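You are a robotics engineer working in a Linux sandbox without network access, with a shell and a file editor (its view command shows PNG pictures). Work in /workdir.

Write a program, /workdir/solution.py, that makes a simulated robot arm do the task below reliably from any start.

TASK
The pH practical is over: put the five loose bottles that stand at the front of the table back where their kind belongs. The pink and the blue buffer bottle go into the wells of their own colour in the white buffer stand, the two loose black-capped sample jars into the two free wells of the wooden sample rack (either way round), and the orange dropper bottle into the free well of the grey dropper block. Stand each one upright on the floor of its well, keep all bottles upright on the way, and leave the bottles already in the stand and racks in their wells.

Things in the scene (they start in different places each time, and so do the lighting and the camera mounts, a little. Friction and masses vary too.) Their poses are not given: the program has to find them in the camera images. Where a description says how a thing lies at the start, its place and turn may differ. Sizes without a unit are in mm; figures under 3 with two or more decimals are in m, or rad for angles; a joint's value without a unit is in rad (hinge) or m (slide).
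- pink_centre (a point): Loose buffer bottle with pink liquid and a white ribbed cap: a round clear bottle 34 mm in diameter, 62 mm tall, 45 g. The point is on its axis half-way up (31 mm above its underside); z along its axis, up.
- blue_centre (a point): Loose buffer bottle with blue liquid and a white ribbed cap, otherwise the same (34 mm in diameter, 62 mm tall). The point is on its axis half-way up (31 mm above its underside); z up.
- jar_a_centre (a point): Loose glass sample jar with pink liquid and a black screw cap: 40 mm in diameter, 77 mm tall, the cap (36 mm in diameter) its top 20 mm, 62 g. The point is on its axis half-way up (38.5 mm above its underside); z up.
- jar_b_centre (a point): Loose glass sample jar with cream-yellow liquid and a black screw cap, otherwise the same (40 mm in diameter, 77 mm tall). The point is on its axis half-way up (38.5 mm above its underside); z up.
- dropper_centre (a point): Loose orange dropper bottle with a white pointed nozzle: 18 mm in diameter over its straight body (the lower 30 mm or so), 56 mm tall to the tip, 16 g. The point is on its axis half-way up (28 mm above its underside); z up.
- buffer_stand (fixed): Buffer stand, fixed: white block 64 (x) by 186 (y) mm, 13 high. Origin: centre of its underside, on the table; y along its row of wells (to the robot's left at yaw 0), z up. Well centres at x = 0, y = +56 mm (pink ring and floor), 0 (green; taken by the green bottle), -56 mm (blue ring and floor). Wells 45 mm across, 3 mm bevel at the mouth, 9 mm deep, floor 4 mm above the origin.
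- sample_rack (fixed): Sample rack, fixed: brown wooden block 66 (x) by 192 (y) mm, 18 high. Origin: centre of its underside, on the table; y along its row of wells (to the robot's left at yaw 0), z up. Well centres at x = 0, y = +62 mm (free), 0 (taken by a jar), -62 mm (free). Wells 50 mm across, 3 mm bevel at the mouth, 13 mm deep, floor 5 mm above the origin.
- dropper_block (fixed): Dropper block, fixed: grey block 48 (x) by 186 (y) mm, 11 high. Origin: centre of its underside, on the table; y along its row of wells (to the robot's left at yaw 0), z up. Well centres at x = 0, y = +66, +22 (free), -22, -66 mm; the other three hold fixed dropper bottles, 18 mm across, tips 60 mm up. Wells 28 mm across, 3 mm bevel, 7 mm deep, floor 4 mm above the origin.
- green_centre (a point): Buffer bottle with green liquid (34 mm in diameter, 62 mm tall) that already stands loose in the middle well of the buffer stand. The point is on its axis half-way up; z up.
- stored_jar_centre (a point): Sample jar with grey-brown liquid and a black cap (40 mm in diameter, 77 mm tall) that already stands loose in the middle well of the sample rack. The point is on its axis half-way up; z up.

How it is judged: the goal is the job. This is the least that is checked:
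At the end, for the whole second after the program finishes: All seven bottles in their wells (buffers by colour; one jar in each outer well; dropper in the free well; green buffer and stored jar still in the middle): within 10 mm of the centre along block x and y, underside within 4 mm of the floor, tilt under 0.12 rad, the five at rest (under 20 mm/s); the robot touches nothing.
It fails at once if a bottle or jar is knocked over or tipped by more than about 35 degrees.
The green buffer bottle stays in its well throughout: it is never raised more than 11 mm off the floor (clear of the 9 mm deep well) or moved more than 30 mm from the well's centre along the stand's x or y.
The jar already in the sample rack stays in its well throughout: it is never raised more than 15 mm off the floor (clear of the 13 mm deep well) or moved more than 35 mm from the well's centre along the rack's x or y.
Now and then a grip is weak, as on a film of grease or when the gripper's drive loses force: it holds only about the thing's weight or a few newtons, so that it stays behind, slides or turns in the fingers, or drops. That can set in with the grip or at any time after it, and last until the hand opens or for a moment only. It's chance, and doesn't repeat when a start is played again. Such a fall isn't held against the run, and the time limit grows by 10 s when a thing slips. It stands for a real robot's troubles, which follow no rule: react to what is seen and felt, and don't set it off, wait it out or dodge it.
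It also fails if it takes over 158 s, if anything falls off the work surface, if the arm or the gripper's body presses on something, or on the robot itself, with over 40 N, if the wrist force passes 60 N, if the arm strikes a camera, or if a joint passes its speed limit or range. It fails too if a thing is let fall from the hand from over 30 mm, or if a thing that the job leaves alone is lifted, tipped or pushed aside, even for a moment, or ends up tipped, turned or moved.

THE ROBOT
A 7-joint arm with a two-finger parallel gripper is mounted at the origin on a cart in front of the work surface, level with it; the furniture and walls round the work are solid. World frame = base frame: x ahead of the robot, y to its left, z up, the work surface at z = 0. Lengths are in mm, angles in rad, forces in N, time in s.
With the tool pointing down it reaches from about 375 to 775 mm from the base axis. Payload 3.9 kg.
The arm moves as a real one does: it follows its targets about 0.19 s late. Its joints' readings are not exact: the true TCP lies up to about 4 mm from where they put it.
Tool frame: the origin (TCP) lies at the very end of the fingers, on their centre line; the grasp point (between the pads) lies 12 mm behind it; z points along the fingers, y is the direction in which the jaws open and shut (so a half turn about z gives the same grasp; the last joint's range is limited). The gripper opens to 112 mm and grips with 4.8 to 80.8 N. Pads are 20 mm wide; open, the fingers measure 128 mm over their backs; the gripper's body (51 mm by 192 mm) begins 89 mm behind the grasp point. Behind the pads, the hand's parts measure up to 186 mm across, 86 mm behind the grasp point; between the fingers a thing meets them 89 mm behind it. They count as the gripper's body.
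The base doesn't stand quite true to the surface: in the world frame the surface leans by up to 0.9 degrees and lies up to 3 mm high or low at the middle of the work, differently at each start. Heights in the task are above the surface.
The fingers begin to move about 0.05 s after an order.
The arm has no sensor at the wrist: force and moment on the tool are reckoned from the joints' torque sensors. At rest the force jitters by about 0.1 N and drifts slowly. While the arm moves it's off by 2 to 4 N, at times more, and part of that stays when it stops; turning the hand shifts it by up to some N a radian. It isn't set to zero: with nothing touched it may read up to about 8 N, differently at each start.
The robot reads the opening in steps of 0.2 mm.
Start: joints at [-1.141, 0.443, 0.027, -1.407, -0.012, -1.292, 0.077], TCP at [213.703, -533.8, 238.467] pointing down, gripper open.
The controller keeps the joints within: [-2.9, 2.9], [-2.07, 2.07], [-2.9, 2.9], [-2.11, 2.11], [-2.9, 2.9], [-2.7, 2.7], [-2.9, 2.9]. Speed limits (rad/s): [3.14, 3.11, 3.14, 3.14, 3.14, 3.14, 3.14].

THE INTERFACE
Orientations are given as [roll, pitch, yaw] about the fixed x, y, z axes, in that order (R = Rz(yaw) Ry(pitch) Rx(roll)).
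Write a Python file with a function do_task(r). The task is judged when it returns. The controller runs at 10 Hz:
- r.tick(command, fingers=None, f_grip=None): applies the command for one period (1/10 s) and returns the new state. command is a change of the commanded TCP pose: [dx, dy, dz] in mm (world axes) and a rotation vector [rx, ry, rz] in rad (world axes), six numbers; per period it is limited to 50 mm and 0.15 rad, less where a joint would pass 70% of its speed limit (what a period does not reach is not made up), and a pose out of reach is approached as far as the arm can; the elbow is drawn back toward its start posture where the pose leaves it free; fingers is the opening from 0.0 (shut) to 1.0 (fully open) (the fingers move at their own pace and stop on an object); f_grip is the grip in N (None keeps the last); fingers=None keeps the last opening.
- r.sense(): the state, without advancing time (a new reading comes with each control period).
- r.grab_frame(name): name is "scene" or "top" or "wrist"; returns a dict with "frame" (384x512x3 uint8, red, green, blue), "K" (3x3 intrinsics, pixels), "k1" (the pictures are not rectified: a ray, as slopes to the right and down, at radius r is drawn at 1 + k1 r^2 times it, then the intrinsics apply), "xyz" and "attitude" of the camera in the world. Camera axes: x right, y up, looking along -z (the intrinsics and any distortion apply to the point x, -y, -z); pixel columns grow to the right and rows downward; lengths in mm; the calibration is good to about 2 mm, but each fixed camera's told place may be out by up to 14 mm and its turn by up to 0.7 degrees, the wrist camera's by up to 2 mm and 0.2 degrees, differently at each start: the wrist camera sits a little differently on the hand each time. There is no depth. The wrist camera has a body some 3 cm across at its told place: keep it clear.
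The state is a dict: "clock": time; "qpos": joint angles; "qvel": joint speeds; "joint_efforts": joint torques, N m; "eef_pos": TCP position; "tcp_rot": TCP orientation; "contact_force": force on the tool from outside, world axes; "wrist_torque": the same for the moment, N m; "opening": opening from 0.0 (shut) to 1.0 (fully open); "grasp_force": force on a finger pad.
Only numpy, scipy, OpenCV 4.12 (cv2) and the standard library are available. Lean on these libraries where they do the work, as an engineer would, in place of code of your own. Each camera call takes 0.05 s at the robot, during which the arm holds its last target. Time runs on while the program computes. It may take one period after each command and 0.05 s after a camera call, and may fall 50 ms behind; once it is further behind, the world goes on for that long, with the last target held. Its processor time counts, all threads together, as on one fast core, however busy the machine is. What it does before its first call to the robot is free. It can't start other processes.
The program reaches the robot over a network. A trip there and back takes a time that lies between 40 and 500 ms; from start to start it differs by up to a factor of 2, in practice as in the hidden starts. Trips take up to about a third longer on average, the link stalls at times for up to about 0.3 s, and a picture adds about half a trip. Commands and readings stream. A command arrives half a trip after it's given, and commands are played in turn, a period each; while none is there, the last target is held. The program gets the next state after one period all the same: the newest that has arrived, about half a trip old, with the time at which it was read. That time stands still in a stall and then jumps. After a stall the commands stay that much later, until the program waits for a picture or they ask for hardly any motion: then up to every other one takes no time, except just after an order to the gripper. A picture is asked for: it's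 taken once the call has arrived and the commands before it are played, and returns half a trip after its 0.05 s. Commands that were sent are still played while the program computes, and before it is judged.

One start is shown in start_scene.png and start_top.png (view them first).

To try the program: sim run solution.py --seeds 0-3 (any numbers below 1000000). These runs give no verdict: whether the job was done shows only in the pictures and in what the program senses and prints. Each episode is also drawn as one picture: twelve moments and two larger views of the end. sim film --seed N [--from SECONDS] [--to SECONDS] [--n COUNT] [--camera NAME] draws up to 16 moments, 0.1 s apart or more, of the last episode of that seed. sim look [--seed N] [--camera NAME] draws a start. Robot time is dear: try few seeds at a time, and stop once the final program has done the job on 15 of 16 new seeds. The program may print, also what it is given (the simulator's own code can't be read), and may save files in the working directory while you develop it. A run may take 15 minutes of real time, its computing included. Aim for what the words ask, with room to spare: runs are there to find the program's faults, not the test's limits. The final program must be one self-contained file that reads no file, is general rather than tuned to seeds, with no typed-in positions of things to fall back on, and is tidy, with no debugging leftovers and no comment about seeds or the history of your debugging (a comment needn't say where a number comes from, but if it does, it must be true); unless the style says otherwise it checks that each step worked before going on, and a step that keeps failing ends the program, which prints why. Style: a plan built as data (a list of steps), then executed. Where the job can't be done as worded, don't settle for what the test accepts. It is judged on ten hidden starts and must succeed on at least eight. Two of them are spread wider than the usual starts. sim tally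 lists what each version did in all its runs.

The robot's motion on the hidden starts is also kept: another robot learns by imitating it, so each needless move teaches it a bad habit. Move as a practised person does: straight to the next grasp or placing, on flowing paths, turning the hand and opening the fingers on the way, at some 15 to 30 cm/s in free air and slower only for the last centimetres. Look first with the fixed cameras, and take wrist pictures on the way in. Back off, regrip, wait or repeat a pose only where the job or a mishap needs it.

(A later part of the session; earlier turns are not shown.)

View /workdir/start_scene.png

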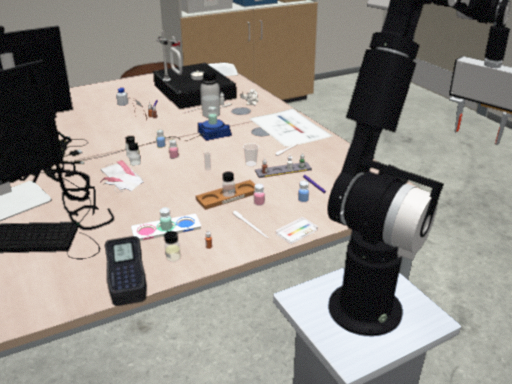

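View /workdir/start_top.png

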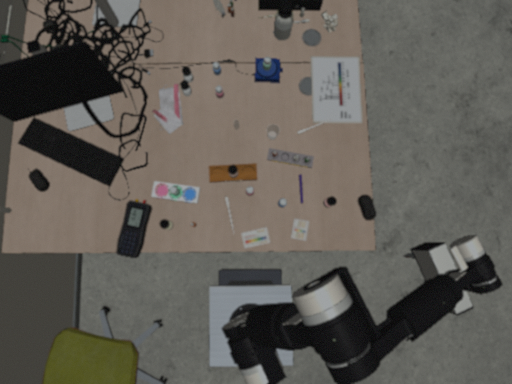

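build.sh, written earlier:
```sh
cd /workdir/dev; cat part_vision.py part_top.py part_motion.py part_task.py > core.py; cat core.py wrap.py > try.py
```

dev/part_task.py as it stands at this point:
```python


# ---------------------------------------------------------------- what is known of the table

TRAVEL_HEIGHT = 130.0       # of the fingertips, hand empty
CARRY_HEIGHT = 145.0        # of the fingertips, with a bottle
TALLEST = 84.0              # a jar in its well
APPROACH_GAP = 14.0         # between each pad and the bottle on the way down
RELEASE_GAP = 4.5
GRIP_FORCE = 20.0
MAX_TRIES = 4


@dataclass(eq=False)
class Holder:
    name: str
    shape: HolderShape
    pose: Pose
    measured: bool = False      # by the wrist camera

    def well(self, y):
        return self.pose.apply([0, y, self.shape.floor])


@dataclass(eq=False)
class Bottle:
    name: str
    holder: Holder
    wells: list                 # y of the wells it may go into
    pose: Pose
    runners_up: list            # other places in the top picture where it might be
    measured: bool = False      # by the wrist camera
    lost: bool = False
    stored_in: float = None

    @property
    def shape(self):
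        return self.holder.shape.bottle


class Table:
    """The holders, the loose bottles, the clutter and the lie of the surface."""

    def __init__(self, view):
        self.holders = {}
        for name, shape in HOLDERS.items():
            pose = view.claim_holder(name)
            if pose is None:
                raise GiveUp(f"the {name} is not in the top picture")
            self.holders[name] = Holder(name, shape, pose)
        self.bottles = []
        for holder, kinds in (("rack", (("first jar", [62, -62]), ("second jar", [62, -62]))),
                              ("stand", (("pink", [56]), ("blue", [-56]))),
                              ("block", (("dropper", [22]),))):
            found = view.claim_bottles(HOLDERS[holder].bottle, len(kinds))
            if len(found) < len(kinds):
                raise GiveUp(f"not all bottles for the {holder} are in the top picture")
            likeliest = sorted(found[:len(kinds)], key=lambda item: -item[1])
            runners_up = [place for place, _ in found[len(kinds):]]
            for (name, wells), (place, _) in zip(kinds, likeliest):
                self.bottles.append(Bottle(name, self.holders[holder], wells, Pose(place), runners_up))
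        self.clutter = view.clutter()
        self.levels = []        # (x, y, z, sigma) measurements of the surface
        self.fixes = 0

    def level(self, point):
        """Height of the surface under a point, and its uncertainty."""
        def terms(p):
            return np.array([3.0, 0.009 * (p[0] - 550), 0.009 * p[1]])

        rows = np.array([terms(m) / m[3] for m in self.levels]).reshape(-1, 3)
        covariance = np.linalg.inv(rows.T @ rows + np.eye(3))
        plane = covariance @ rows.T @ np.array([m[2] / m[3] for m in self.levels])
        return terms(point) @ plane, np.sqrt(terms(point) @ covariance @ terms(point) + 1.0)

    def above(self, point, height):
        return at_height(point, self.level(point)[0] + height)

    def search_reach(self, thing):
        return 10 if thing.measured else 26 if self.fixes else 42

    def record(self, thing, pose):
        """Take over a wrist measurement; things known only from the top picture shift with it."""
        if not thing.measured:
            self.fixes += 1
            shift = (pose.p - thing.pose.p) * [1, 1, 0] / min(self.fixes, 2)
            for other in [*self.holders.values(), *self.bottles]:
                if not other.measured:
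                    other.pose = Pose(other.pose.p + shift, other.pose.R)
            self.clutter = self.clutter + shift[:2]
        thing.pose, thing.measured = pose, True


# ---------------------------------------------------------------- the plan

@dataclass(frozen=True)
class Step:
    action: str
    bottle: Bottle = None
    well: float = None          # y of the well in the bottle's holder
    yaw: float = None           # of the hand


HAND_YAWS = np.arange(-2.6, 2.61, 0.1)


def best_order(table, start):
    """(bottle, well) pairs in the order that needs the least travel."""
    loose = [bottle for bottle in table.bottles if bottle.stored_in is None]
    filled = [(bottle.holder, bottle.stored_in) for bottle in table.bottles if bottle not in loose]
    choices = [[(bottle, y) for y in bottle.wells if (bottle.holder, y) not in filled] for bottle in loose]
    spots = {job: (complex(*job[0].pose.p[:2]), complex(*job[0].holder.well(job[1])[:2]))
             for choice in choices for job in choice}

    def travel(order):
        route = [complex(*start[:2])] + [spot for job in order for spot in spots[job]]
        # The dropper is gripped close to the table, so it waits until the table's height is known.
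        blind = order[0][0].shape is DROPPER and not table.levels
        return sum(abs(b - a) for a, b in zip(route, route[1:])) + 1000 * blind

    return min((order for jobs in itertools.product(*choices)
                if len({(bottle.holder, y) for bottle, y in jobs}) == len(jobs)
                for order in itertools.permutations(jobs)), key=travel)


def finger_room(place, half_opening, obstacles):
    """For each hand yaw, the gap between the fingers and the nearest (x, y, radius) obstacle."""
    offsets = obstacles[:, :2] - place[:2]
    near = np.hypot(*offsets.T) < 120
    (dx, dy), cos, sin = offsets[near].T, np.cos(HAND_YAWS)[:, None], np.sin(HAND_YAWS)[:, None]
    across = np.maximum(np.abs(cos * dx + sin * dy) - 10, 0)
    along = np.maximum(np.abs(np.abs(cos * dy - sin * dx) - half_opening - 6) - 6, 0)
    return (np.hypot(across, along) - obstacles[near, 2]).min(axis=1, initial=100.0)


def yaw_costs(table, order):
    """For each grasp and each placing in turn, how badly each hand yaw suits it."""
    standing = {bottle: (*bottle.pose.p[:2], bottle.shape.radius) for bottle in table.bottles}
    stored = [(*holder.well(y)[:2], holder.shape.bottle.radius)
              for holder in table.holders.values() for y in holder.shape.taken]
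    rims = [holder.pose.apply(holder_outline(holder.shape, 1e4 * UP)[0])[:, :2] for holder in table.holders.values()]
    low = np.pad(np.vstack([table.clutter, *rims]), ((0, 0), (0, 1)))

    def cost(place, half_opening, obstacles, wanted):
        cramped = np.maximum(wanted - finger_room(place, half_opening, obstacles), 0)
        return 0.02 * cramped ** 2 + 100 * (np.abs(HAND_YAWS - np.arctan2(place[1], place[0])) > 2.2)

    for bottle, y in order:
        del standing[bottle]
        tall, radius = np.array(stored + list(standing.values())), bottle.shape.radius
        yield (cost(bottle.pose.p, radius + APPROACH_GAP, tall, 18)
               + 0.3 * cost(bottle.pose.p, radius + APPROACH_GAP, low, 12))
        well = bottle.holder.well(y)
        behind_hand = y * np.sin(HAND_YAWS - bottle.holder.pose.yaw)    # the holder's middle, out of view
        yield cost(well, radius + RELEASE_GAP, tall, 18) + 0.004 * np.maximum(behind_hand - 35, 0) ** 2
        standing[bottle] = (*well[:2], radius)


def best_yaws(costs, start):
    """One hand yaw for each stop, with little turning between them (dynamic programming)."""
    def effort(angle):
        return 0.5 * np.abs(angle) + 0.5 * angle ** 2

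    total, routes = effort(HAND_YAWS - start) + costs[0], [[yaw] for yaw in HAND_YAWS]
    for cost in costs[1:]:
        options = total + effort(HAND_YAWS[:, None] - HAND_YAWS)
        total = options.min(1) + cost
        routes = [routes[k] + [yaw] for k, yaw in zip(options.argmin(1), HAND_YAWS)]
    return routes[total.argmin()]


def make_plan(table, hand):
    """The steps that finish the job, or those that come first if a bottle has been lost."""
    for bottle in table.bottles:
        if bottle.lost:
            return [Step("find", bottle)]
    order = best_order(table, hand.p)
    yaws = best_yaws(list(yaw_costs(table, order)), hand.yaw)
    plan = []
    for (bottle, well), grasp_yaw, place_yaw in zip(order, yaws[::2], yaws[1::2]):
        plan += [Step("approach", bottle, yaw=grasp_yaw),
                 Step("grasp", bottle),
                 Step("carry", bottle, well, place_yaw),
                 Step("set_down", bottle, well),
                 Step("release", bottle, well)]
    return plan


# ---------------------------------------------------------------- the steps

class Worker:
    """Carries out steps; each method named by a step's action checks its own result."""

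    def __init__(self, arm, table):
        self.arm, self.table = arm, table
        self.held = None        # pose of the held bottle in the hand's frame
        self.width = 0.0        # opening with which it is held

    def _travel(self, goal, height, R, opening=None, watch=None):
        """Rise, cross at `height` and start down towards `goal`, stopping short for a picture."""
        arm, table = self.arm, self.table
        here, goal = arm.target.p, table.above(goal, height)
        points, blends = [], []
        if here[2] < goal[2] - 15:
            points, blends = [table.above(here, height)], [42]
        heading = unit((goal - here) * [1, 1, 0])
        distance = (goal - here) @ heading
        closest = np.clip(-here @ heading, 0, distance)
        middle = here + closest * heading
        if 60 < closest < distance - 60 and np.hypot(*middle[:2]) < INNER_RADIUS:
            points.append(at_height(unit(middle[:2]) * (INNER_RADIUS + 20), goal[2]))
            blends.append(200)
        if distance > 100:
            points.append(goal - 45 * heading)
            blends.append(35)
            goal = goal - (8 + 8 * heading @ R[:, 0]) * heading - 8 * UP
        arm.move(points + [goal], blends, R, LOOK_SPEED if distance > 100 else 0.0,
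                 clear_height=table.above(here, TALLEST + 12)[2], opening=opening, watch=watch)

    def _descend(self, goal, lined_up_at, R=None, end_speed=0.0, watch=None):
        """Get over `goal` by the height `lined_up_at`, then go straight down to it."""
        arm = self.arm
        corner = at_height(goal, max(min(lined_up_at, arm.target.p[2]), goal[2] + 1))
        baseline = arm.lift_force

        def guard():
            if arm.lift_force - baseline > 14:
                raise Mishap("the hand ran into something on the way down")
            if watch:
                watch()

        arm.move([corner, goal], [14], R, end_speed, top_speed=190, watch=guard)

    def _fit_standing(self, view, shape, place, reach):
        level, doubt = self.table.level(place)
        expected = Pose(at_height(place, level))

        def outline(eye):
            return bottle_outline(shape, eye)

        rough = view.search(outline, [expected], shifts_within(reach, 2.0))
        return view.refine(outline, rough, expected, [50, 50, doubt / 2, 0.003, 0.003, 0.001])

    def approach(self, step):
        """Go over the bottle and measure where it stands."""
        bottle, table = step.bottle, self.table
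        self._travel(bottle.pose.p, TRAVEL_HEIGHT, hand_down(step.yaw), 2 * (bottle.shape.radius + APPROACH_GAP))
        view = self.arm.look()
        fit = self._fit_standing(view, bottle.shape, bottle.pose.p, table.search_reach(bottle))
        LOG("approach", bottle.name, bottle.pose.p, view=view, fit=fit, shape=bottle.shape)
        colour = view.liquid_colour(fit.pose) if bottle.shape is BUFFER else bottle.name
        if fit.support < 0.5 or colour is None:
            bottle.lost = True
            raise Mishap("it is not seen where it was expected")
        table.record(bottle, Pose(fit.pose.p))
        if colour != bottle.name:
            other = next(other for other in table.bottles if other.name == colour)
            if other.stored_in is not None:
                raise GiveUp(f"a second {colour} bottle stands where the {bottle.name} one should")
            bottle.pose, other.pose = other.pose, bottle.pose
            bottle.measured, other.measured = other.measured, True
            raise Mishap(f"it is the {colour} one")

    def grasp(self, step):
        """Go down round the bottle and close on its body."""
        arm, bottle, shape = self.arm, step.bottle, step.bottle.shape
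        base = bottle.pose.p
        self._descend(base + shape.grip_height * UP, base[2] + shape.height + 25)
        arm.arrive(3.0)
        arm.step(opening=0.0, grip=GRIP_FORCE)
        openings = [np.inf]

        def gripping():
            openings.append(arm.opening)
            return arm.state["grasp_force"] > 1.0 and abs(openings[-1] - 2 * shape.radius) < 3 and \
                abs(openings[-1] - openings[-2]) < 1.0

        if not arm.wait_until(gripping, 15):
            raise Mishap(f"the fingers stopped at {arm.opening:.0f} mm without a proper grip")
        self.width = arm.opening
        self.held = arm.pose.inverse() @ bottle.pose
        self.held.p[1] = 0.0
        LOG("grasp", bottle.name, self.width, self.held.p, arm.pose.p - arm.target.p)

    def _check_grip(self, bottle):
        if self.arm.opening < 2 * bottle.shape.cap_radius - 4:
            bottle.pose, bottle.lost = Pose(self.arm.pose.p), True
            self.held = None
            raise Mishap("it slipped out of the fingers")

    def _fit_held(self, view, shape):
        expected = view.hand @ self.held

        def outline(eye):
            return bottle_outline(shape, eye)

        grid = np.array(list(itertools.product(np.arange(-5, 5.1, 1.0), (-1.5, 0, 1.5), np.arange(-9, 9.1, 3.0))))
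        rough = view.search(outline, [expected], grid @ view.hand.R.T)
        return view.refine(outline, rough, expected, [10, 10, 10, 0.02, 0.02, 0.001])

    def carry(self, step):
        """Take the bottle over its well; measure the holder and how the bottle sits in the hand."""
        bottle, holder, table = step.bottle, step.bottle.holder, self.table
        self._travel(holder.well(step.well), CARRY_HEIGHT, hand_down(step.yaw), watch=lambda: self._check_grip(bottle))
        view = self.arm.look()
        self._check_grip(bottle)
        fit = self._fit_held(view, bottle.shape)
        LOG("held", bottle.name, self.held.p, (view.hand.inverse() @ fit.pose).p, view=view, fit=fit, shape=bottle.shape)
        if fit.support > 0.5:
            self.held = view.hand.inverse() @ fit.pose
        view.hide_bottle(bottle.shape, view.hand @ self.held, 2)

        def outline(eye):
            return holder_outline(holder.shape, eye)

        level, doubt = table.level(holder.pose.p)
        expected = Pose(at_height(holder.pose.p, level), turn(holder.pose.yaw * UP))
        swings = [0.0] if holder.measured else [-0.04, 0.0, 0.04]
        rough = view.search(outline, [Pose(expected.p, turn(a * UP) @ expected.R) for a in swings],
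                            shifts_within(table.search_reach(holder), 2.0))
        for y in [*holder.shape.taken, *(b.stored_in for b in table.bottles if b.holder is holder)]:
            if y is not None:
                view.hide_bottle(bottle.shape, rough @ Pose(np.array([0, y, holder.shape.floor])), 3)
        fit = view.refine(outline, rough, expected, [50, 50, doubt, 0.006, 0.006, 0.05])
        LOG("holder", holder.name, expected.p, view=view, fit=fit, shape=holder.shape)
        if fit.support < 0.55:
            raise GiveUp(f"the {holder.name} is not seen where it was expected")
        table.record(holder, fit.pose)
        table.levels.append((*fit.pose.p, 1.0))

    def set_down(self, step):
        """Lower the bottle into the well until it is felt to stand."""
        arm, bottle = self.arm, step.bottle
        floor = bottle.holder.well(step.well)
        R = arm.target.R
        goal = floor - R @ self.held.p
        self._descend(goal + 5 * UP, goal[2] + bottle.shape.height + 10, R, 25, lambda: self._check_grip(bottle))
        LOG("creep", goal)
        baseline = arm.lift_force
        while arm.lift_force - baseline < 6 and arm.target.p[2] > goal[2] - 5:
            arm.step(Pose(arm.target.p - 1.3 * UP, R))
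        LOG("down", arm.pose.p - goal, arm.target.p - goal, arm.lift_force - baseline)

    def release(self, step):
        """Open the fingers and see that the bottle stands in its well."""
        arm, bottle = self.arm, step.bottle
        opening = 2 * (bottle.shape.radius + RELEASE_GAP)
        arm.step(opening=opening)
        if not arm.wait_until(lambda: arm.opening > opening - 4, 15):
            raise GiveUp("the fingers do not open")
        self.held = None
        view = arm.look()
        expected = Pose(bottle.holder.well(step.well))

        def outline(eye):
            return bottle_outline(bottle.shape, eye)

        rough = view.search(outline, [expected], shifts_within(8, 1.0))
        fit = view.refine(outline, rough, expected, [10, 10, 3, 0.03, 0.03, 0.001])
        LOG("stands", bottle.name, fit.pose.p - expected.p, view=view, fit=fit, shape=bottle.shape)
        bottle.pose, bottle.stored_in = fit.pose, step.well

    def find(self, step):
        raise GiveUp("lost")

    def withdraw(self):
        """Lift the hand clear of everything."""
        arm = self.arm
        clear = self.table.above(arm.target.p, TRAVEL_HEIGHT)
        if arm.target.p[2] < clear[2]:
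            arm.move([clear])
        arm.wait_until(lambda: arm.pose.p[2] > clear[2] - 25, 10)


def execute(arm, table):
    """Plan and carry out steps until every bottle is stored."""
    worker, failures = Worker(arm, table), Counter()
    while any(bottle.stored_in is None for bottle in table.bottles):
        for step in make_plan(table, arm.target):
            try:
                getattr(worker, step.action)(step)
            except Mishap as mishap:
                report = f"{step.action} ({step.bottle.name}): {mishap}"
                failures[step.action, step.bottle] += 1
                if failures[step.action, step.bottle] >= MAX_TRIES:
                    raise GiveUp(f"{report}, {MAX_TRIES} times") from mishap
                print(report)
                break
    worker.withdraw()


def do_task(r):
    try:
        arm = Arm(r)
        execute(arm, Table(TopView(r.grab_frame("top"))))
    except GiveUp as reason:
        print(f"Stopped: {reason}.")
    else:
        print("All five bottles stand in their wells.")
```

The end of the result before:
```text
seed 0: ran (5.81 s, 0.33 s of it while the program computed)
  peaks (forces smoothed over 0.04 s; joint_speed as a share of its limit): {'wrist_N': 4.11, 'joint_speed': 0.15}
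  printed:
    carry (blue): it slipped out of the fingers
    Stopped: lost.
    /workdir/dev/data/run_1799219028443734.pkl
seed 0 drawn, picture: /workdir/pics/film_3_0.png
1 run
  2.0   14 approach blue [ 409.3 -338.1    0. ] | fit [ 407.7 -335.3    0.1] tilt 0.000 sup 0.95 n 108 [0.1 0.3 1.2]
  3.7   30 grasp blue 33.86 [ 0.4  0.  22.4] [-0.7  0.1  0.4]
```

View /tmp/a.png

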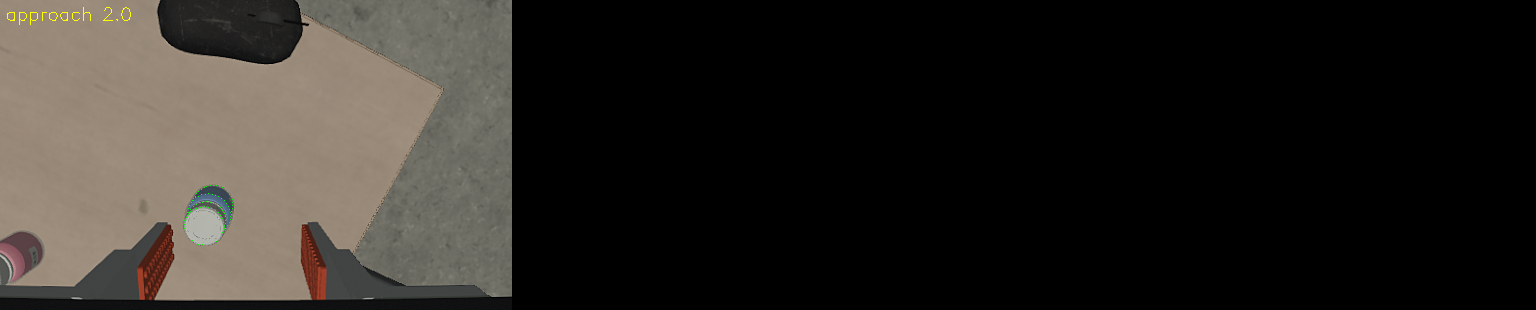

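```bash
cd /workdir; python3 dev/show.py -1 0 60; sim film --seed 0 --from 3.4 --to 5.5 --n 12
```

```text
0 0.68 [ 216.2 -530.9  236.2] v  39 err [-2.5 -2.5  1.7] F [ 1.8  1.3 -2.4] op 112.0 g 0.0 order 62
1 0.78 [ 223.6 -523.5  231.3] v 116 err [-10.  -10.    6.6] F [ 1.8  1.4 -2.5] op 106.1 g 0.0 
2 0.88 [ 236.  -511.1  223.1] v 193 err [-21.3 -21.1  13. ] F [ 0.9  0.3 -1.1] op 93.3 g 0.0 
3 0.97 [ 253.1 -494.1  211.9] v 266 err [-33.4 -32.9  19.5] F [ 1.4  1.4 -2.7] op 81.9 g 0.0 
4 1.08 [ 271.3 -475.9  199.9] v 284 err [-40.2 -40.   24.5] F [ 0.3  0.7 -2.8] op 68.4 g 0.0 
5 1.18 [ 289.6 -457.7  187.9] v 284 err [-44.1 -44.   27.7] F [ 1.   2.4 -2.6] op 62.7 g 0.0 
6 1.28 [ 307.8 -439.5  175.9] v 284 err [-45.5 -45.6  28.9] F [ 0.1  1.4 -1.4] op 62.0 g 0.0 
7 1.38 [ 326.  -421.3  163.9] v 284 err [-45.4 -45.8  29.3] F [ 1.5  3.4 -4.8] op 62.0 g 0.0 
8 1.48 [ 344.3 -403.1  151.9] v 284 err [-45.6 -46.1  29.6] F [ 0.4  1.3 -4. ] op 62.0 g 0.0 
9 1.58 [ 361.9 -385.5  140.5] v 274 err [-44.9 -45.7  30.1] F [ 1.5  2.3 -3.2] op 62.0 g 0.0 
10 1.68 [ 377.1 -370.3  132.3] v 230 err [-41.7 -43.3  29. ] F [ 0.   2.3 -2.8] op 62.0 g 0.0 
11 1.78 [ 389.6 -357.8  127.1] v 184 err [-36.4 -38.4  24.4] F [ 0.7  2.3 -2.5] op 62.0 g 0.0 
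12 1.88 [ 399.1 -348.4  123.8] v 138 err [-30.  -31.7  18.5] F [ 1.1  2.5 -4.4] op 62.0 g 0.0 
13 1.98 [ 405.4 -342.   122. ] v  92 err [-24.1 -25.5  14.1] F [ 1.9  3.6 -3.4] op 62.0 g 0.0  approach
14 2.24 [ 406.1 -340.1  111.7] v 105 err [-3.2 -5.3 13.6] F [-0.3  3.1 -3.7] op 62.0 g 0.0 
15 2.34 [ 407.2 -337.    94.9] v 172 err [-2.2 -6.4 27.7] F [-0.1  2.3 -3.5] op 62.0 g 0.0 
16 2.44 [ 407.7 -335.4   76.6] v 183 err [-0.5 -5.6 38.3] F [ 0.2  2.1 -2.5] op 62.0 g 0.0 
17 2.54 [ 407.7 -335.3   58.3] v 183 err [ 1.4 -2.1 43. ] F [ 0.4  2.1 -2.5] op 62.0 g 0.0 
18 2.64 [ 407.7 -335.3   42.5] v 157 err [ 2.  -0.1 42.2] F [ 2.2  1.9 -2.5] op 62.0 g 0.0 
19 2.74 [ 407.7 -335.3   31.3] v 113 err [ 2.   0.8 36. ] F [-0.1  1.9 -3.6] op 62.0 g 0.0 
20 2.83 [ 407.7 -335.3   24.5] v  68 err [ 1.8  1.2 27.9] F [ 0.5  1.7 -3. ] op 62.0 g 0.0 
21 2.94 [ 407.7 -335.3   22.1] v  24 err [ 1.4  1.2 16.1] F [ 2.4  2.8 -2.7] op 62.0 g 0.0 
22 3.03 [ 407.7 -335.3   22.1] v   0 err [0.6 0.5 8.1] F [ 1.9  2.6 -4.4] op 62.0 g 0.0 
23 3.13 [ 407.7 -335.3   22.1] v   0 err [ 0.  -0.4  3.6] F [ 2.1  1.4 -4.5] op 62.0 g 0.0 
24 3.24 [ 407.7 -335.3   22.1] v   0 err [ 0.1 -0.5  1.7] F [ 1.9  1.4 -3.3] op 62.0 g 0.0 
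25 3.34 [ 407.7 -335.3   22.1] v   0 err [ 0.1 -0.5  1.2] F [ 1.6  1.6 -3.1] op 62.0 g 0.0 order 0
26 3.43 [ 407.7 -335.3   22.1] v   0 err [-0.1 -0.3  1. ] F [ 1.1  1.4 -3.3] op 56.8 g 0.0 
27 3.54 [ 407.7 -335.3   22.1] v   0 err [-0.4 -0.1  0.7] F [ 0.6  2.1 -2.9] op 44.5 g 0.0 
28 3.64 [ 407.7 -335.3   22.1] v   0 err [-0.7  0.1  0.4] F [ 0.9  1.4 -1.1] op 33.9 g 20.0 
29 3.74 [ 407.7 -335.3   22.1] v   0 err [-0.7  0.1  0.4] F [1.5 1.1 0.2] op 33.9 g 20.0  grasp
30 3.84 [ 407.7 -335.3   26.1] v  39 err [-1.   0.4 -3.8] F [ 0.2  1.6 -3.2] op 34.3 g 3.1 
31 3.93 [ 407.7 -335.3   37.6] v 115 err [ -1.2   0.6 -15.5] F [-0.3  2.  -3.5] op 34.3 g 2.1 
32 4.04 [ 407.7 -335.3   56.7] v 191 err [ -0.9   0.4 -33.5] F [ 0.2  2.4 -4. ] op 34.3 g 2.1 
33 4.14 [ 407.7 -335.3   81.3] v 246 err [ -2.    1.2 -51.7] F [ 0.6  2.6 -4.5] op 34.3 g 2.1 
34 4.24 [ 407.7 -335.3  102.4] v 211 err [ -1.4   0.7 -56.7] F [ 1.5  0.8 -3.6] op 34.3 g 2.1 
35 4.33 [ 409.4 -334.5  118.8] v 165 err [ -2.4  -0.7 -54.1] F [-0.8  2.2 -4.9] op 31.3 g 0.0 
36 4.44 [ 414.6 -332.   131.1] v 136 err [ -6.7  -3.7 -43.4] F [ 1.2  1.3 -3.4] op 6.2 g 0.0 
picture: /workdir/pics/part_0_0.png
```

View /workdir/pics/part_0_0.png

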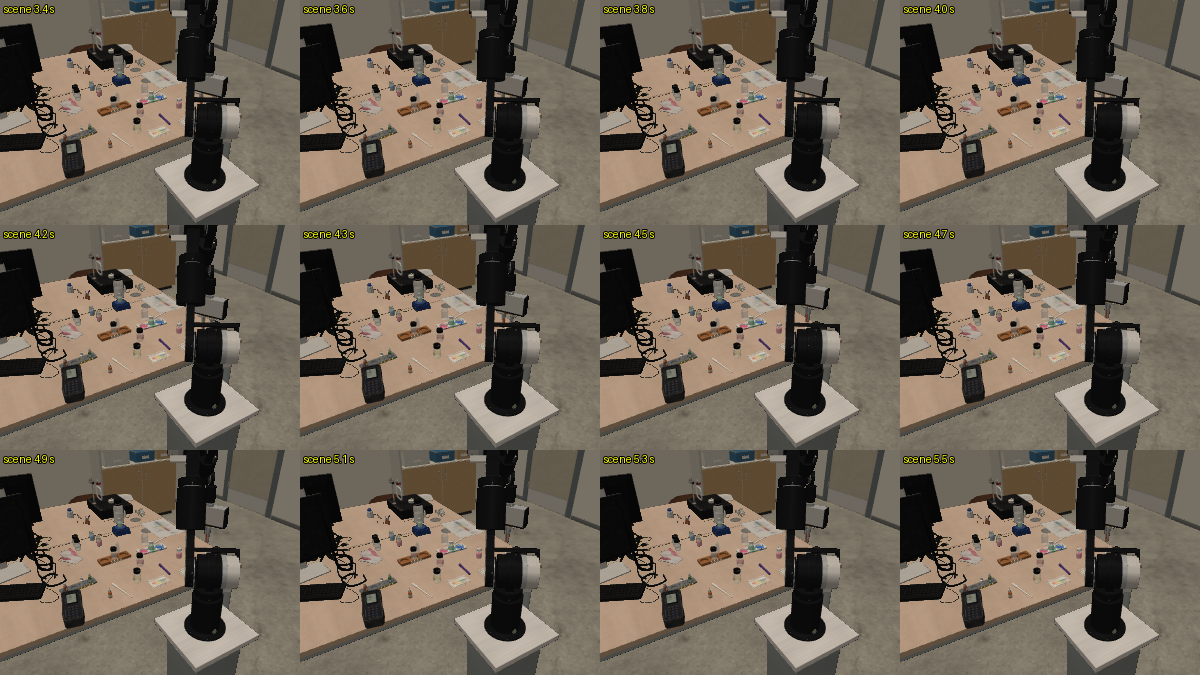

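```bash
cd /workdir; python3 - <<'E'
s=open('dev/part_task.py').read()
s=s.replace('''        raise GiveUp("lost")
''','''        bottle = step.bottle
        self._travel(bottle.pose.p, 170, self.arm.target.R, 80)
        self.arm.arrive(5)
        view = self.arm.look()
        fit = self._fit_standing(view, bottle.shape, bottle.pose.p, 70)
        LOG("find", bottle.name, bottle.pose.p, view=view, fit=fit, shape=bottle.shape)
        if fit.support < 0.55:
            raise GiveUp("lost")
        bottle.pose, bottle.lost = Pose(fit.pose.p), False
''')
open('dev/part_task.py','w').write(s)
E
sh dev/build.sh; sim run dev/try.py --seeds 0; python3 dev/show.py -1;python3 dev/show.py -1 24 135
```

View /tmp/a.png

```text
seed 0: ran (40.14 s, 0.42 s of it while the program computed)
  peaks (forces smoothed over 0.04 s; joint_speed as a share of its limit): {'wrist_N': 29.82, 'joint_speed': 0.3}
  printed:
    All five bottles stand in their wells.
    /workdir/dev/data/run_1799219117086842.pkl
seed 0 drawn, picture: /workdir/pics/film_4_0.png
1 run
  2.0   14 approach blue [ 409.3 -338.1    0. ] | fit [ 407.7 -335.3    0.1] tilt 0.000 sup 0.92 n 108 [0.1 0.3 1.2]
  3.8   30 grasp blue 33.86 [ 0.4  0.  22.4] [-0.7  0.1  0.4]
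  5.9   51 held blue [ 0.4  0.  22.4] [ 1.2 -1.4 18.5] | fit [ 670.4 -206.7  127. ] tilt 0.022 sup 0.84 n 73 [0.2 0.4 1.7]
  5.9   51 holder stand [ 698.8 -136.8    0. ] | fit [ 697.3 -135.5    3.2] tilt 0.001 sup 0.96 n 211 [0.1 0.2 0.7]
  6.8   59 creep [ 693.6 -191.2   25.6]
  7.4   65 down [ 0.3 -1.2  2.4] [ 0.   0.  -2.8] 11.74
  7.6   67 stands blue [ 0.3 -1.2  2.4] | fit [ 695.7 -192.7    9.6] tilt 0.021 sup 0.89 n 90 [0.2 0.2 0.9]
  9.3   82 approach pink [ 533.1 -231.4    0. ] | fit [ 534.4 -231.4    2.2] tilt 0.001 sup 0.87 n 100 [0.2 0.2 0.9]
 11.1   99 grasp pink 33.86 [-0.3  0.  22.7] [-0.1 -0.4  0.7]
 12.9  117 held pink [-0.3  0.  22.7] [-0.1 -1.4 19.3] | fit [679.7 -98.  128.9] tilt 0.023 sup 0.88 n 72 [0.2 0.4 1.7]
 12.9  117 holder stand [ 697.3 -135.5    3. ] | fit [ 698.4 -135.2    3.1] tilt 0.005 sup 0.88 n 335 [0.1 0.1 0.3]
 13.9  125 creep [699.1 -80.1  26.7]
 14.4  130 down [ 0.4 -0.3  3.6] [ 0.   0.  -1.5] 10.4
 14.6  132 stands pink [0.2 0.1 2.3] | fit [700.4 -79.2   9.7] tilt 0.022 sup 0.90 n 90 [0.2 0.2 0.9]
 16.2  147 approach first jar [574.9   9.5   0. ] | fit [572.7  10.5   2.2] tilt 0.001 sup 0.72 n 104 [0.2 0.3 0.7]
 18.1  164 grasp first jar 38.6 [-0.1  0.  30.5] [-0.5 -0.4  0.5]
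 19.5  178 held first jar [-0.1  0.  30.5] [-0.4 -1.5 25.6] | fit [683.5  44.2 121.7] tilt 0.023 sup 0.91 n 55 [0.3 0.4 2.2]
 19.5  178 holder rack [714.  110.6   2.4] | fit [710.7 112.    4.6] tilt 0.004 sup 0.99 n 216 [0.1 0.2 0.6]
 20.4  185 creep [714.4  48.8  34.9]
 20.9  190 down [ 0.6 -1.7  3.4] [ 0.   0.  -1.5] 7.86
 21.1  192 stands first jar [ 1.7 -4.1  1.1] | fit [716.9  46.   10.5] tilt 0.023 sup 0.69 n 71 [0.2 0.3 1.3]
 23.1  211 approach second jar [438.4  98.9   0. ] | fit [437.2  96.7   2.3] tilt 0.001 sup 0.76 n 103 [0.3 0.2 0.8]
 25.5  231 grasp second jar 37.18 [ 0.3  0.  30.1] [-1.3 -0.8  0.1]
 27.4  250 held second jar [ 0.3  0.  30.1] [ 0.1 -0.7 23.3] | fit [673.2 168.2 126.2] tilt 0.027 sup 0.96 n 48 [0.3 0.5 2.8]
 27.4  250 holder rack [710.7 112.    4.2] | fit [711.9 111.9   5.1] tilt 0.006 sup 1.00 n 303 [0.1 0.1 0.4]
 28.4  258 creep [706.7 173.4  33.7]
 29.1  264 down [ 0.2 -0.3  4.8] [ 0.   0.  -2.8] 10.71
 29.6  269 stands second jar [ 0.2 -0.3  4.9] | fit [707.5 173.5  15.3] tilt 0.030 sup 0.94 n 67 [0.2 0.2 1.3]
 32.1  290 approach dropper [385.8 268.7   0. ] | fit [385.1 270.6   4.5] tilt 0.001 sup 0.95 n 92 [0.3 0.3 1.3]
 34.0  306 grasp dropper 17.52 [-0.4  0.  16.6] [-0.4 -0.8  0.6]
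 35.7  323 held dropper [-0.4  0.  16.6] [ 0.6 -1.4 12.7] | fit [524.9 384.  136.7] tilt 0.007 sup 0.85 n 60 [0.4 0.4 1.8]
 35.7  323 holder block [552.7 379.5   5.3] | fit [548.5 379.4   7.1] tilt 0.004 sup 1.00 n 274 [0.1 0.1 0.4]
 36.7  331 creep [544.9 400.9  23.9]
 37.5  339 down [ 0.1  0.1 -1.2] [ 0.   0.  -5.4] 2.92
 37.7  341 stands dropper [ 0.4 -0.5  1.9] | fit [546.7 400.7  13.1] tilt 0.006 sup 0.84 n 79 [0.2 0.4 1.3]
24 3.27 [ 407.7 -335.3   22.1] v   0 err [ 0.1 -0.5  1.7] F [ 1.5  1.5 -2.7] op 62.0 g 0.0 
25 3.38 [ 407.7 -335.3   22.1] v   0 err [ 0.2 -0.5  1.2] F [ 1.1  1.2 -2.9] op 62.0 g 0.0 order 0
26 3.47 [ 407.7 -335.3   22.1] v   0 err [-0.  -0.3  1. ] F [ 0.5  1.8 -2.6] op 56.1 g 0.0 
27 3.57 [ 407.7 -335.3   22.1] v   0 err [-0.4 -0.1  0.7] F [ 0.3  1.9 -2.6] op 44.5 g 0.0 
28 3.67 [ 407.7 -335.3   22.1] v   0 err [-0.7  0.1  0.4] F [ 0.9  1.7 -0.1] op 33.9 g 20.0 
29 3.77 [ 407.7 -335.3   22.1] v   0 err [-0.7  0.1  0.4] F [1.5 1.1 0.6] op 33.9 g 20.0  grasp
30 3.87 [ 407.7 -335.3   26. ] v  39 err [-0.7  0.1 -3.5] F [2.3 0.4 2.9] op 33.9 g 20.0 
31 3.98 [ 407.7 -335.3   37.5] v 115 err [ -0.8   0.2 -15. ] F [ 0.3  1.5 -3.2] op 33.9 g 20.0 
32 4.07 [ 407.7 -335.3   56.7] v 191 err [ -1.    0.5 -33.5] F [ 0.1  2.5 -3.7] op 33.9 g 20.0 
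33 4.17 [ 407.7 -335.3   81.3] v 247 err [ -2.3   1.5 -52.9] F [ 0.2  3.3 -5.5] op 33.9 g 20.0 
34 4.27 [ 407.7 -335.3  102.5] v 211 err [ -1.7   1.  -58.8] F [ 1.6  1.3 -5.4] op 33.9 g 20.0 
35 4.38 [ 409.4 -334.5  119. ] v 166 err [ -2.6  -0.6 -52.8] F [-0.2  1.9 -4.3] op 33.9 g 20.0 
36 4.47 [ 414.6 -331.9  131.3] v 136 err [ -7.1  -3.5 -45.6] F [ 1.4  1.5 -2.3] op 33.9 g 20.0 
37 4.58 [ 423.9 -327.3  140. ] v 136 err [-14.9  -7.8 -34.1] F [ 0.3  2.1 -4.2] op 33.9 g 20.0 
38 4.67 [ 436.7 -321.   144.4] v 149 err [-24.7 -12.9 -24.8] F [-1.1  2.3 -4.5] op 33.9 g 20.0 
39 4.78 [ 455.5 -311.7  145. ] v 209 err [-37.1 -19.5 -13.3] F [-0.3  0.6 -3.7] op 33.9 g 20.0 
40 4.87 [ 480.1 -299.5  145. ] v 275 err [-51.3 -26.5  -6. ] F [-1.3  0.6 -4.3] op 33.9 g 20.0 
41 4.97 [ 505.5 -286.9  145. ] v 283 err [-59.2 -31.2   1.4] F [-1.7  1.2 -3.3] op 33.9 g 20.0 
42 5.07 [ 530.8 -274.4  145. ] v 283 err [-63.1 -33.4   4.2] F [ 0.3  1.2 -3.2] op 33.9 g 20.0 
43 5.17 [ 556.2 -261.8  145. ] v 283 err [-64.9 -34.2   4.6] F [-1.4  0.3 -1.9] op 33.9 g 20.0 
44 5.28 [ 581.6 -249.3  145. ] v 283 err [-63.4 -33.3   4.7] F [-0.4  1.7 -3.9] op 33.9 g 20.0 
45 5.38 [ 606.9 -236.8  145. ] v 283 err [-63.6 -33.2   4.8] F [-0.3  2.7 -2.6] op 33.9 g 20.0 
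46 5.47 [ 631.3 -224.7  144.9] v 272 err [-64.7 -33.7   5.1] F [-0.7  2.9 -3.1] op 33.9 g 20.0 
47 5.57 [ 651.7 -214.6  143.5] v 228 err [-59.8 -31.1   6.6] F [-0.4  1.7 -3.8] op 33.9 g 20.0 
48 5.67 [ 667.9 -206.6  141.3] v 182 err [-51.4 -26.8   8.7] F [ 2.3  1.4 -3. ] op 33.9 g 20.0 
49 5.77 [ 680.  -200.6  138.9] v 137 err [-41.3 -21.4  10.1] F [-0.9  3.2 -3.3] op 33.9 g 20.0 
50 5.87 [ 688.  -196.6  137. ] v  91 err [-30.8 -15.7  10.2] F [ 1.5  2.7 -2.8] op 33.9 g 20.0  held holder
51 6.12 [ 689.4 -195.3  126.9] v 103 err [-4.4 -2.4 14.4] F [ 0.3  3.3 -5.3] op 33.9 g 20.0 
52 6.22 [ 691.8 -193.   110.4] v 168 err [-4.6 -3.9 28.3] F [ 0.8  1.2 -4. ] op 33.9 g 20.0 
53 6.32 [ 693.4 -191.4   92.5] v 180 err [-5.1 -4.4 40.4] F [-0.8  3.  -2.8] op 33.9 g 20.0 
54 6.42 [ 693.6 -191.2   74.5] v 180 err [ 0.  -2.1 45.5] F [-0.8  2.  -1.7] op 33.9 g 20.0 
55 6.53 [ 693.6 -191.2   57.3] v 172 err [ 1.2  1.  44.6] F [ 0.3  1.6 -3.9] op 33.9 g 20.0 
56 6.62 [ 693.6 -191.2   44.1] v 132 err [ 1.2  1.5 39.5] F [-0.8  2.4 -2.9] op 33.9 g 20.0 
57 6.72 [ 693.6 -191.2   35.2] v  89 err [ 1.3  1.7 31.4] F [ 0.6  3.2 -4.4] op 33.9 g 20.0 
58 6.83 [ 693.6 -191.2   30.6] v  46 err [ 0.8  1.3 21.4] F [-0.6  2.6 -4.4] op 33.9 g 20.0  creep
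59 6.92 [ 693.6 -191.2   29.3] v  13 err [ 0.3  0.6 12. ] F [-0.5  3.2 -3. ] op 33.9 g 20.0 
60 7.03 [ 693.6 -191.2   28. ] v  13 err [0.1 0.1 6.8] F [-0.8  1.4 -5.1] op 33.9 g 20.0 
61 7.12 [ 693.6 -191.2   26.7] v  13 err [ 0.2 -0.3  5. ] F [-1.2  2.8 -3. ] op 33.9 g 20.0 
62 7.22 [ 693.6 -191.2   25.4] v  13 err [ 0.3 -0.7  4.9] F [-0.4  3.4 -3.4] op 33.9 g 20.0 
63 7.32 [ 693.6 -191.2   24.1] v  13 err [ 0.3 -1.   4.7] F [ 0.2  2.1 -3.8] op 33.9 g 20.0 
64 7.42 [ 693.6 -191.2   22.8] v  13 err [ 0.3 -1.2  5.2] F [-1.   4.   7.3] op 33.9 g 20.0  down
65 7.53 [ 693.6 -191.2   22.8] v   0 err [ 0.4 -1.3  5.2] F [-2.7  5.2 12. ] op 33.9 g 20.0 order 43
66 7.62 [ 693.6 -191.2   22.8] v   0 err [ 0.9 -1.6  3.5] F [ 1.4  2.5 -4.1] op 39.1 g 0.0  stands
67 7.87 [ 693.6 -191.2   26.8] v  40 err [-0.1 -0.9 -3.6] F [ 1.6  3.1 -3.8] op 43.1 g 0.0 
68 7.97 [ 693.6 -191.2   38.6] v 118 err [ -0.1  -0.6 -15.4] F [ 1.5  2.9 -3.9] op 43.1 g 0.0 
69 8.07 [ 693.6 -191.2   58.2] v 196 err [ -0.8  -0.1 -35. ] F [ 2.6  3.2 -3.9] op 43.1 g 0.0 
70 8.18 [ 693.6 -191.2   81.7] v 234 err [ -4.1   0.6 -53.6] F [-0.2  2.5 -5.3] op 43.1 g 0.0 
71 8.28 [ 693.  -191.4  100.6] v 190 err [ -2.3  -0.3 -55.5] F [-0.6  2.2 -2.8] op 43.1 g 0.0 order 62
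72 8.38 [ 689.  -192.4  114.7] v 146 err [  3.   -0.6 -47.6] F [-0.9  1.3 -3.6] op 49.0 g 0.0 
73 8.47 [ 680.9 -194.4  124.9] v 132 err [ 10.8   0.7 -39.5] F [ 1.3  1.5 -3.4] op 58.7 g 0.0 
74 8.57 [ 668.3 -197.6  131.1] v 144 err [ 21.2   4.3 -28.9] F [ 0.3  2.3 -2.7] op 61.6 g 0.0 
75 8.68 [ 651.4 -201.8  133. ] v 175 err [ 35.3   9.4 -14.6] F [ 0.9  1.9 -2.4] op 62.0 g 0.0 
76 8.77 [ 627.8 -207.7  132.9] v 243 err [49.7 15.5 -6.2] F [ 1.7  1.9 -3.7] op 62.0 g 0.0 
77 8.88 [ 601.  -214.4  132.7] v 277 err [59.6 19.9 -1.3] F [ 0.6  3.2 -3.5] op 62.0 g 0.0 
78 8.97 [ 578.5 -220.1  131.2] v 233 err [64.2 20.5  1.9] F [-0.1  0.6 -2.9] op 62.0 g 0.0 
79 9.07 [ 560.5 -224.6  128.9] v 186 err [58.8 18.6  5. ] F [-1.   0.3 -2.5] op 62.0 g 0.0 
80 9.18 [ 547.2 -227.9  126.6] v 139 err [47.3 15.1  7.2] F [ 0.1  2.7 -1.8] op 62.0 g 0.0 
81 9.27 [ 538.4 -230.1  124.7] v  93 err [37.7 12.5  7.8] F [-0.8  2.8 -0.9] op 62.0 g 0.0  approach
82 9.52 [ 537.2 -230.5  114.3] v 105 err [ 7.8  4.6 13.7] F [ 0.2  1.2 -4.4] op 62.0 g 0.0 
83 9.62 [ 535.4 -231.1   97.2] v 172 err [ 6.1  3.  28.5] F [ 0.   1.5 -3.3] op 62.0 g 0.0 
84 9.72 [ 534.5 -231.4   78.9] v 184 err [ 6.   1.9 43. ] F [-0.3  0.4 -2.3] op 62.0 g 0.0 
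85 9.82 [ 534.4 -231.4   60.5] v 184 err [ 4.7  0.6 50.4] F [ 0.9  1.7 -1.1] op 62.0 g 0.0 
86 9.93 [ 534.4 -231.4   44.7] v 158 err [ 2.9  0.  48. ] F [-0.   1.1 -0.3] op 62.0 g 0.0 
87 10.02 [ 534.4 -231.4   33.4] v 113 err [ 2.1 -0.4 43.1] F [-2.1  1.6 -3.8] op 62.0 g 0.0 
88 10.12 [ 534.4 -231.4   26.6] v  68 err [ 1.5 -0.9 32.1] F [ 1.5  4.3 -2.5] op 62.0 g 0.0 
89 10.22 [ 534.4 -231.4   24.2] v  24 err [ 0.9 -1.3 20.8] F [ 0.1  0.7 -4.3] op 62.0 g 0.0 
90 10.32 [ 534.4 -231.4   24.2] v   0 err [ 0.1 -1.7 10.5] F [ 0.2  1.9 -2.4] op 62.0 g 0.0 
91 10.42 [ 534.4 -231.4   24.2] v   0 err [-0.4 -2.   4.9] F [-0.2  2.3 -2.9] op 62.0 g 0.0 
92 10.52 [ 534.4 -231.4   24.2] v   0 err [-0.6 -2.4  2.4] F [-0.2  3.4 -3.5] op 62.0 g 0.0 
93 10.62 [ 534.4 -231.4   24.2] v   0 err [-0.4 -2.1  1.6] F [-0.2  2.9 -2.6] op 62.0 g 0.0 
94 10.72 [ 534.4 -231.4   24.2] v   0 err [-0.1 -1.5  1.2] F [ 0.   2.5 -2. ] op 62.0 g 0.0 order 0
95 10.82 [ 534.4 -231.4   24.2] v   0 err [ 0.  -0.9  1. ] F [-0.3  2.6 -2. ] op 56.8 g 0.0 
96 10.93 [ 534.4 -231.4   24.2] v   0 err [ 0.  -0.6  0.8] F [-0.5  2.8 -2.2] op 44.5 g 0.0 
97 11.02 [ 534.4 -231.4   24.2] v   0 err [-0.  -0.4  0.7] F [-0.4  2.7 -1.5] op 33.9 g 20.1 
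98 11.12 [ 534.4 -231.4   24.2] v   0 err [-0.1 -0.4  0.7] F [ 0.1  2.3 -1.3] op 33.9 g 20.0  grasp
99 11.22 [ 534.4 -231.4   28.1] v  39 err [-0.1 -0.4 -3.2] F [ 0.4  2.2 -0.4] op 33.9 g 20.0 
100 11.32 [ 534.4 -231.4   39.5] v 114 err [ -0.2  -0.3 -14.6] F [-0.1  2.1 -1.1] op 33.9 g 20.0 
101 11.43 [ 534.4 -231.4   58.4] v 189 err [ -0.9   0.  -33.5] F [ 1.1  1.8 -2.8] op 33.9 g 20.0 
102 11.53 [ 534.4 -231.4   82.4] v 241 err [ -4.2   1.5 -52.4] F [-0.8  3.3 -5.1] op 33.9 g 20.0 
103 11.62 [ 534.4 -231.4  102.8] v 204 err [ -2.7   0.8 -56.5] F [-0.9  2.4 -4. ] op 33.9 g 20.0 
104 11.72 [ 535.4 -230.6  119.1] v 163 err [ -2.5  -0.6 -51.9] F [ 1.4  2.  -3.9] op 33.9 g 20.0 
105 11.82 [ 539.1 -227.2  132. ] v 138 err [ -5.6  -4.4 -44. ] F [ 0.5  2.3 -4.1] op 33.9 g 20.0 
106 11.93 [ 546.  -220.7  141.5] v 134 err [-11.9 -10.8 -35.3] F [ 1.1  2.6 -3.2] op 33.9 g 20.0 
107 12.03 [ 556.1 -211.5  146.6] v 146 err [-19.7 -18.6 -25.5] F [-0.7 -0.1 -4.6] op 33.9 g 20.0 
108 12.12 [ 569.  -199.5  147.8] v 176 err [-28.4 -27.1 -15.8] F [-0.2  1.5 -3. ] op 33.9 g 20.0 
109 12.22 [ 587.  -183.   147.8] v 245 err [-36.2 -34.1  -6.3] F [-0.5  2.5 -3.7] op 33.9 g 20.0 
110 12.32 [ 607.6 -163.9  147.8] v 281 err [-44.8 -43.1   1.1] F [-0.7  2.9 -2.6] op 33.9 g 20.0 
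111 12.43 [ 628.3 -144.8  147.8] v 281 err [-48.2 -46.7   4.5] F [-0.2  1.2 -4.5] op 33.9 g 20.0 
112 12.53 [ 648.1 -126.5  147.6] v 269 err [-49.6 -47.9   5.1] F [-0.5  1.7 -3.9] op 33.9 g 20.0 
113 12.62 [ 664.7 -111.2  146.2] v 226 err [-46.3 -44.7   6.6] F [-1.1  2.1 -4.9] op 33.9 g 20.0 
114 12.72 [677.9 -99.1 143.9] v 181 err [-41.4 -39.9   8.7] F [ 0.3  2.6 -3.9] op 33.9 g 20.0 
115 12.82 [687.7 -90.  141.6] v 136 err [-32.  -30.7   9.9] F [ 1.3  1.6 -3.1] op 33.9 g 20.0 
116 12.93 [694.2 -84.  139.8] v  90 err [-23.8 -22.6   9.8] F [ 0.7  1.1 -3.7] op 33.9 g 20.0  held holder
117 13.18 [695.4 -83.  129.5] v 104 err [-3.6 -2.8 14.1] F [-0.1  2.7 -3.1] op 33.9 g 20.0 
118 13.28 [697.4 -81.4 112.7] v 171 err [-4.1 -3.3 28.3] F [-0.4  0.1 -3.3] op 33.9 g 20.0 
119 13.38 [698.9 -80.3  94.5] v 182 err [-3.7 -3.8 40.2] F [-1.7  1.8 -3.1] op 33.9 g 20.0 
120 13.48 [699.1 -80.1  76.3] v 182 err [-0.  -2.3 45.8] F [-1.4  2.5 -2.6] op 33.9 g 20.0 
121 13.57 [699.1 -80.1  58.8] v 175 err [ 0.5 -0.  46.6] F [ 0.4  0.7 -3.3] op 33.9 g 20.0 
122 13.68 [699.1 -80.1  45.3] v 135 err [ 1.   2.4 40. ] F [-0.3  1.7 -3.4] op 33.9 g 20.0 
123 13.78 [699.1 -80.1  36.3] v  90 err [ 1.2  3.2 31.8] F [ 0.6  3.1 -3.5] op 33.9 g 20.0 
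124 13.88 [699.1 -80.1  31.7] v  46 err [ 0.9  2.4 22.8] F [-0.8  4.4 -2.7] op 33.9 g 20.0  creep
125 13.97 [699.1 -80.1  30.4] v  13 err [ 0.3  1.1 12.9] F [-2.4  2.7 -2.5] op 33.9 g 20.0 
126 14.07 [699.1 -80.1  29.1] v  13 err [0.1 0.4 7.5] F [-0.7  2.8 -4.2] op 33.9 g 20.0 
127 14.18 [699.1 -80.1  27.8] v  13 err [0.2 0.1 5.3] F [-0.6  2.7 -3. ] op 33.9 g 20.0 
128 14.28 [699.1 -80.1  26.5] v  13 err [ 0.4 -0.1  4.7] F [-1.1  2.4 -3.1] op 33.9 g 20.0 
129 14.38 [699.1 -80.1  25.2] v  13 err [ 0.4 -0.3  5.1] F [-2.3  3.7  7.7] op 33.9 g 20.0  down
130 14.48 [699.1 -80.1  25.2] v   0 err [ 0.4 -0.3  5.1] F [-4.8  3.8  9.6] op 33.9 g 20.0 order 43
131 14.58 [699.1 -80.1  25.2] v   0 err [ 1.1 -0.3  3.2] F [-0.8  1.9 -4.3] op 39.5 g 0.0  stands
132 14.83 [699.1 -80.1  29. ] v  38 err [ 0.  -0.5 -3.2] F [-0.4  2.  -4.2] op 43.1 g 0.0 
133 14.93 [699.1 -80.1  40. ] v 111 err [  0.   -0.6 -14.3] F [-0.2  1.9 -4.2] op 43.1 g 0.0 
134 15.03 [699.1 -80.1  58.5] v 184 err [ -0.6  -0.6 -32.7] F [ 0.4  1.6 -3.8] op 43.1 g 0.0
```

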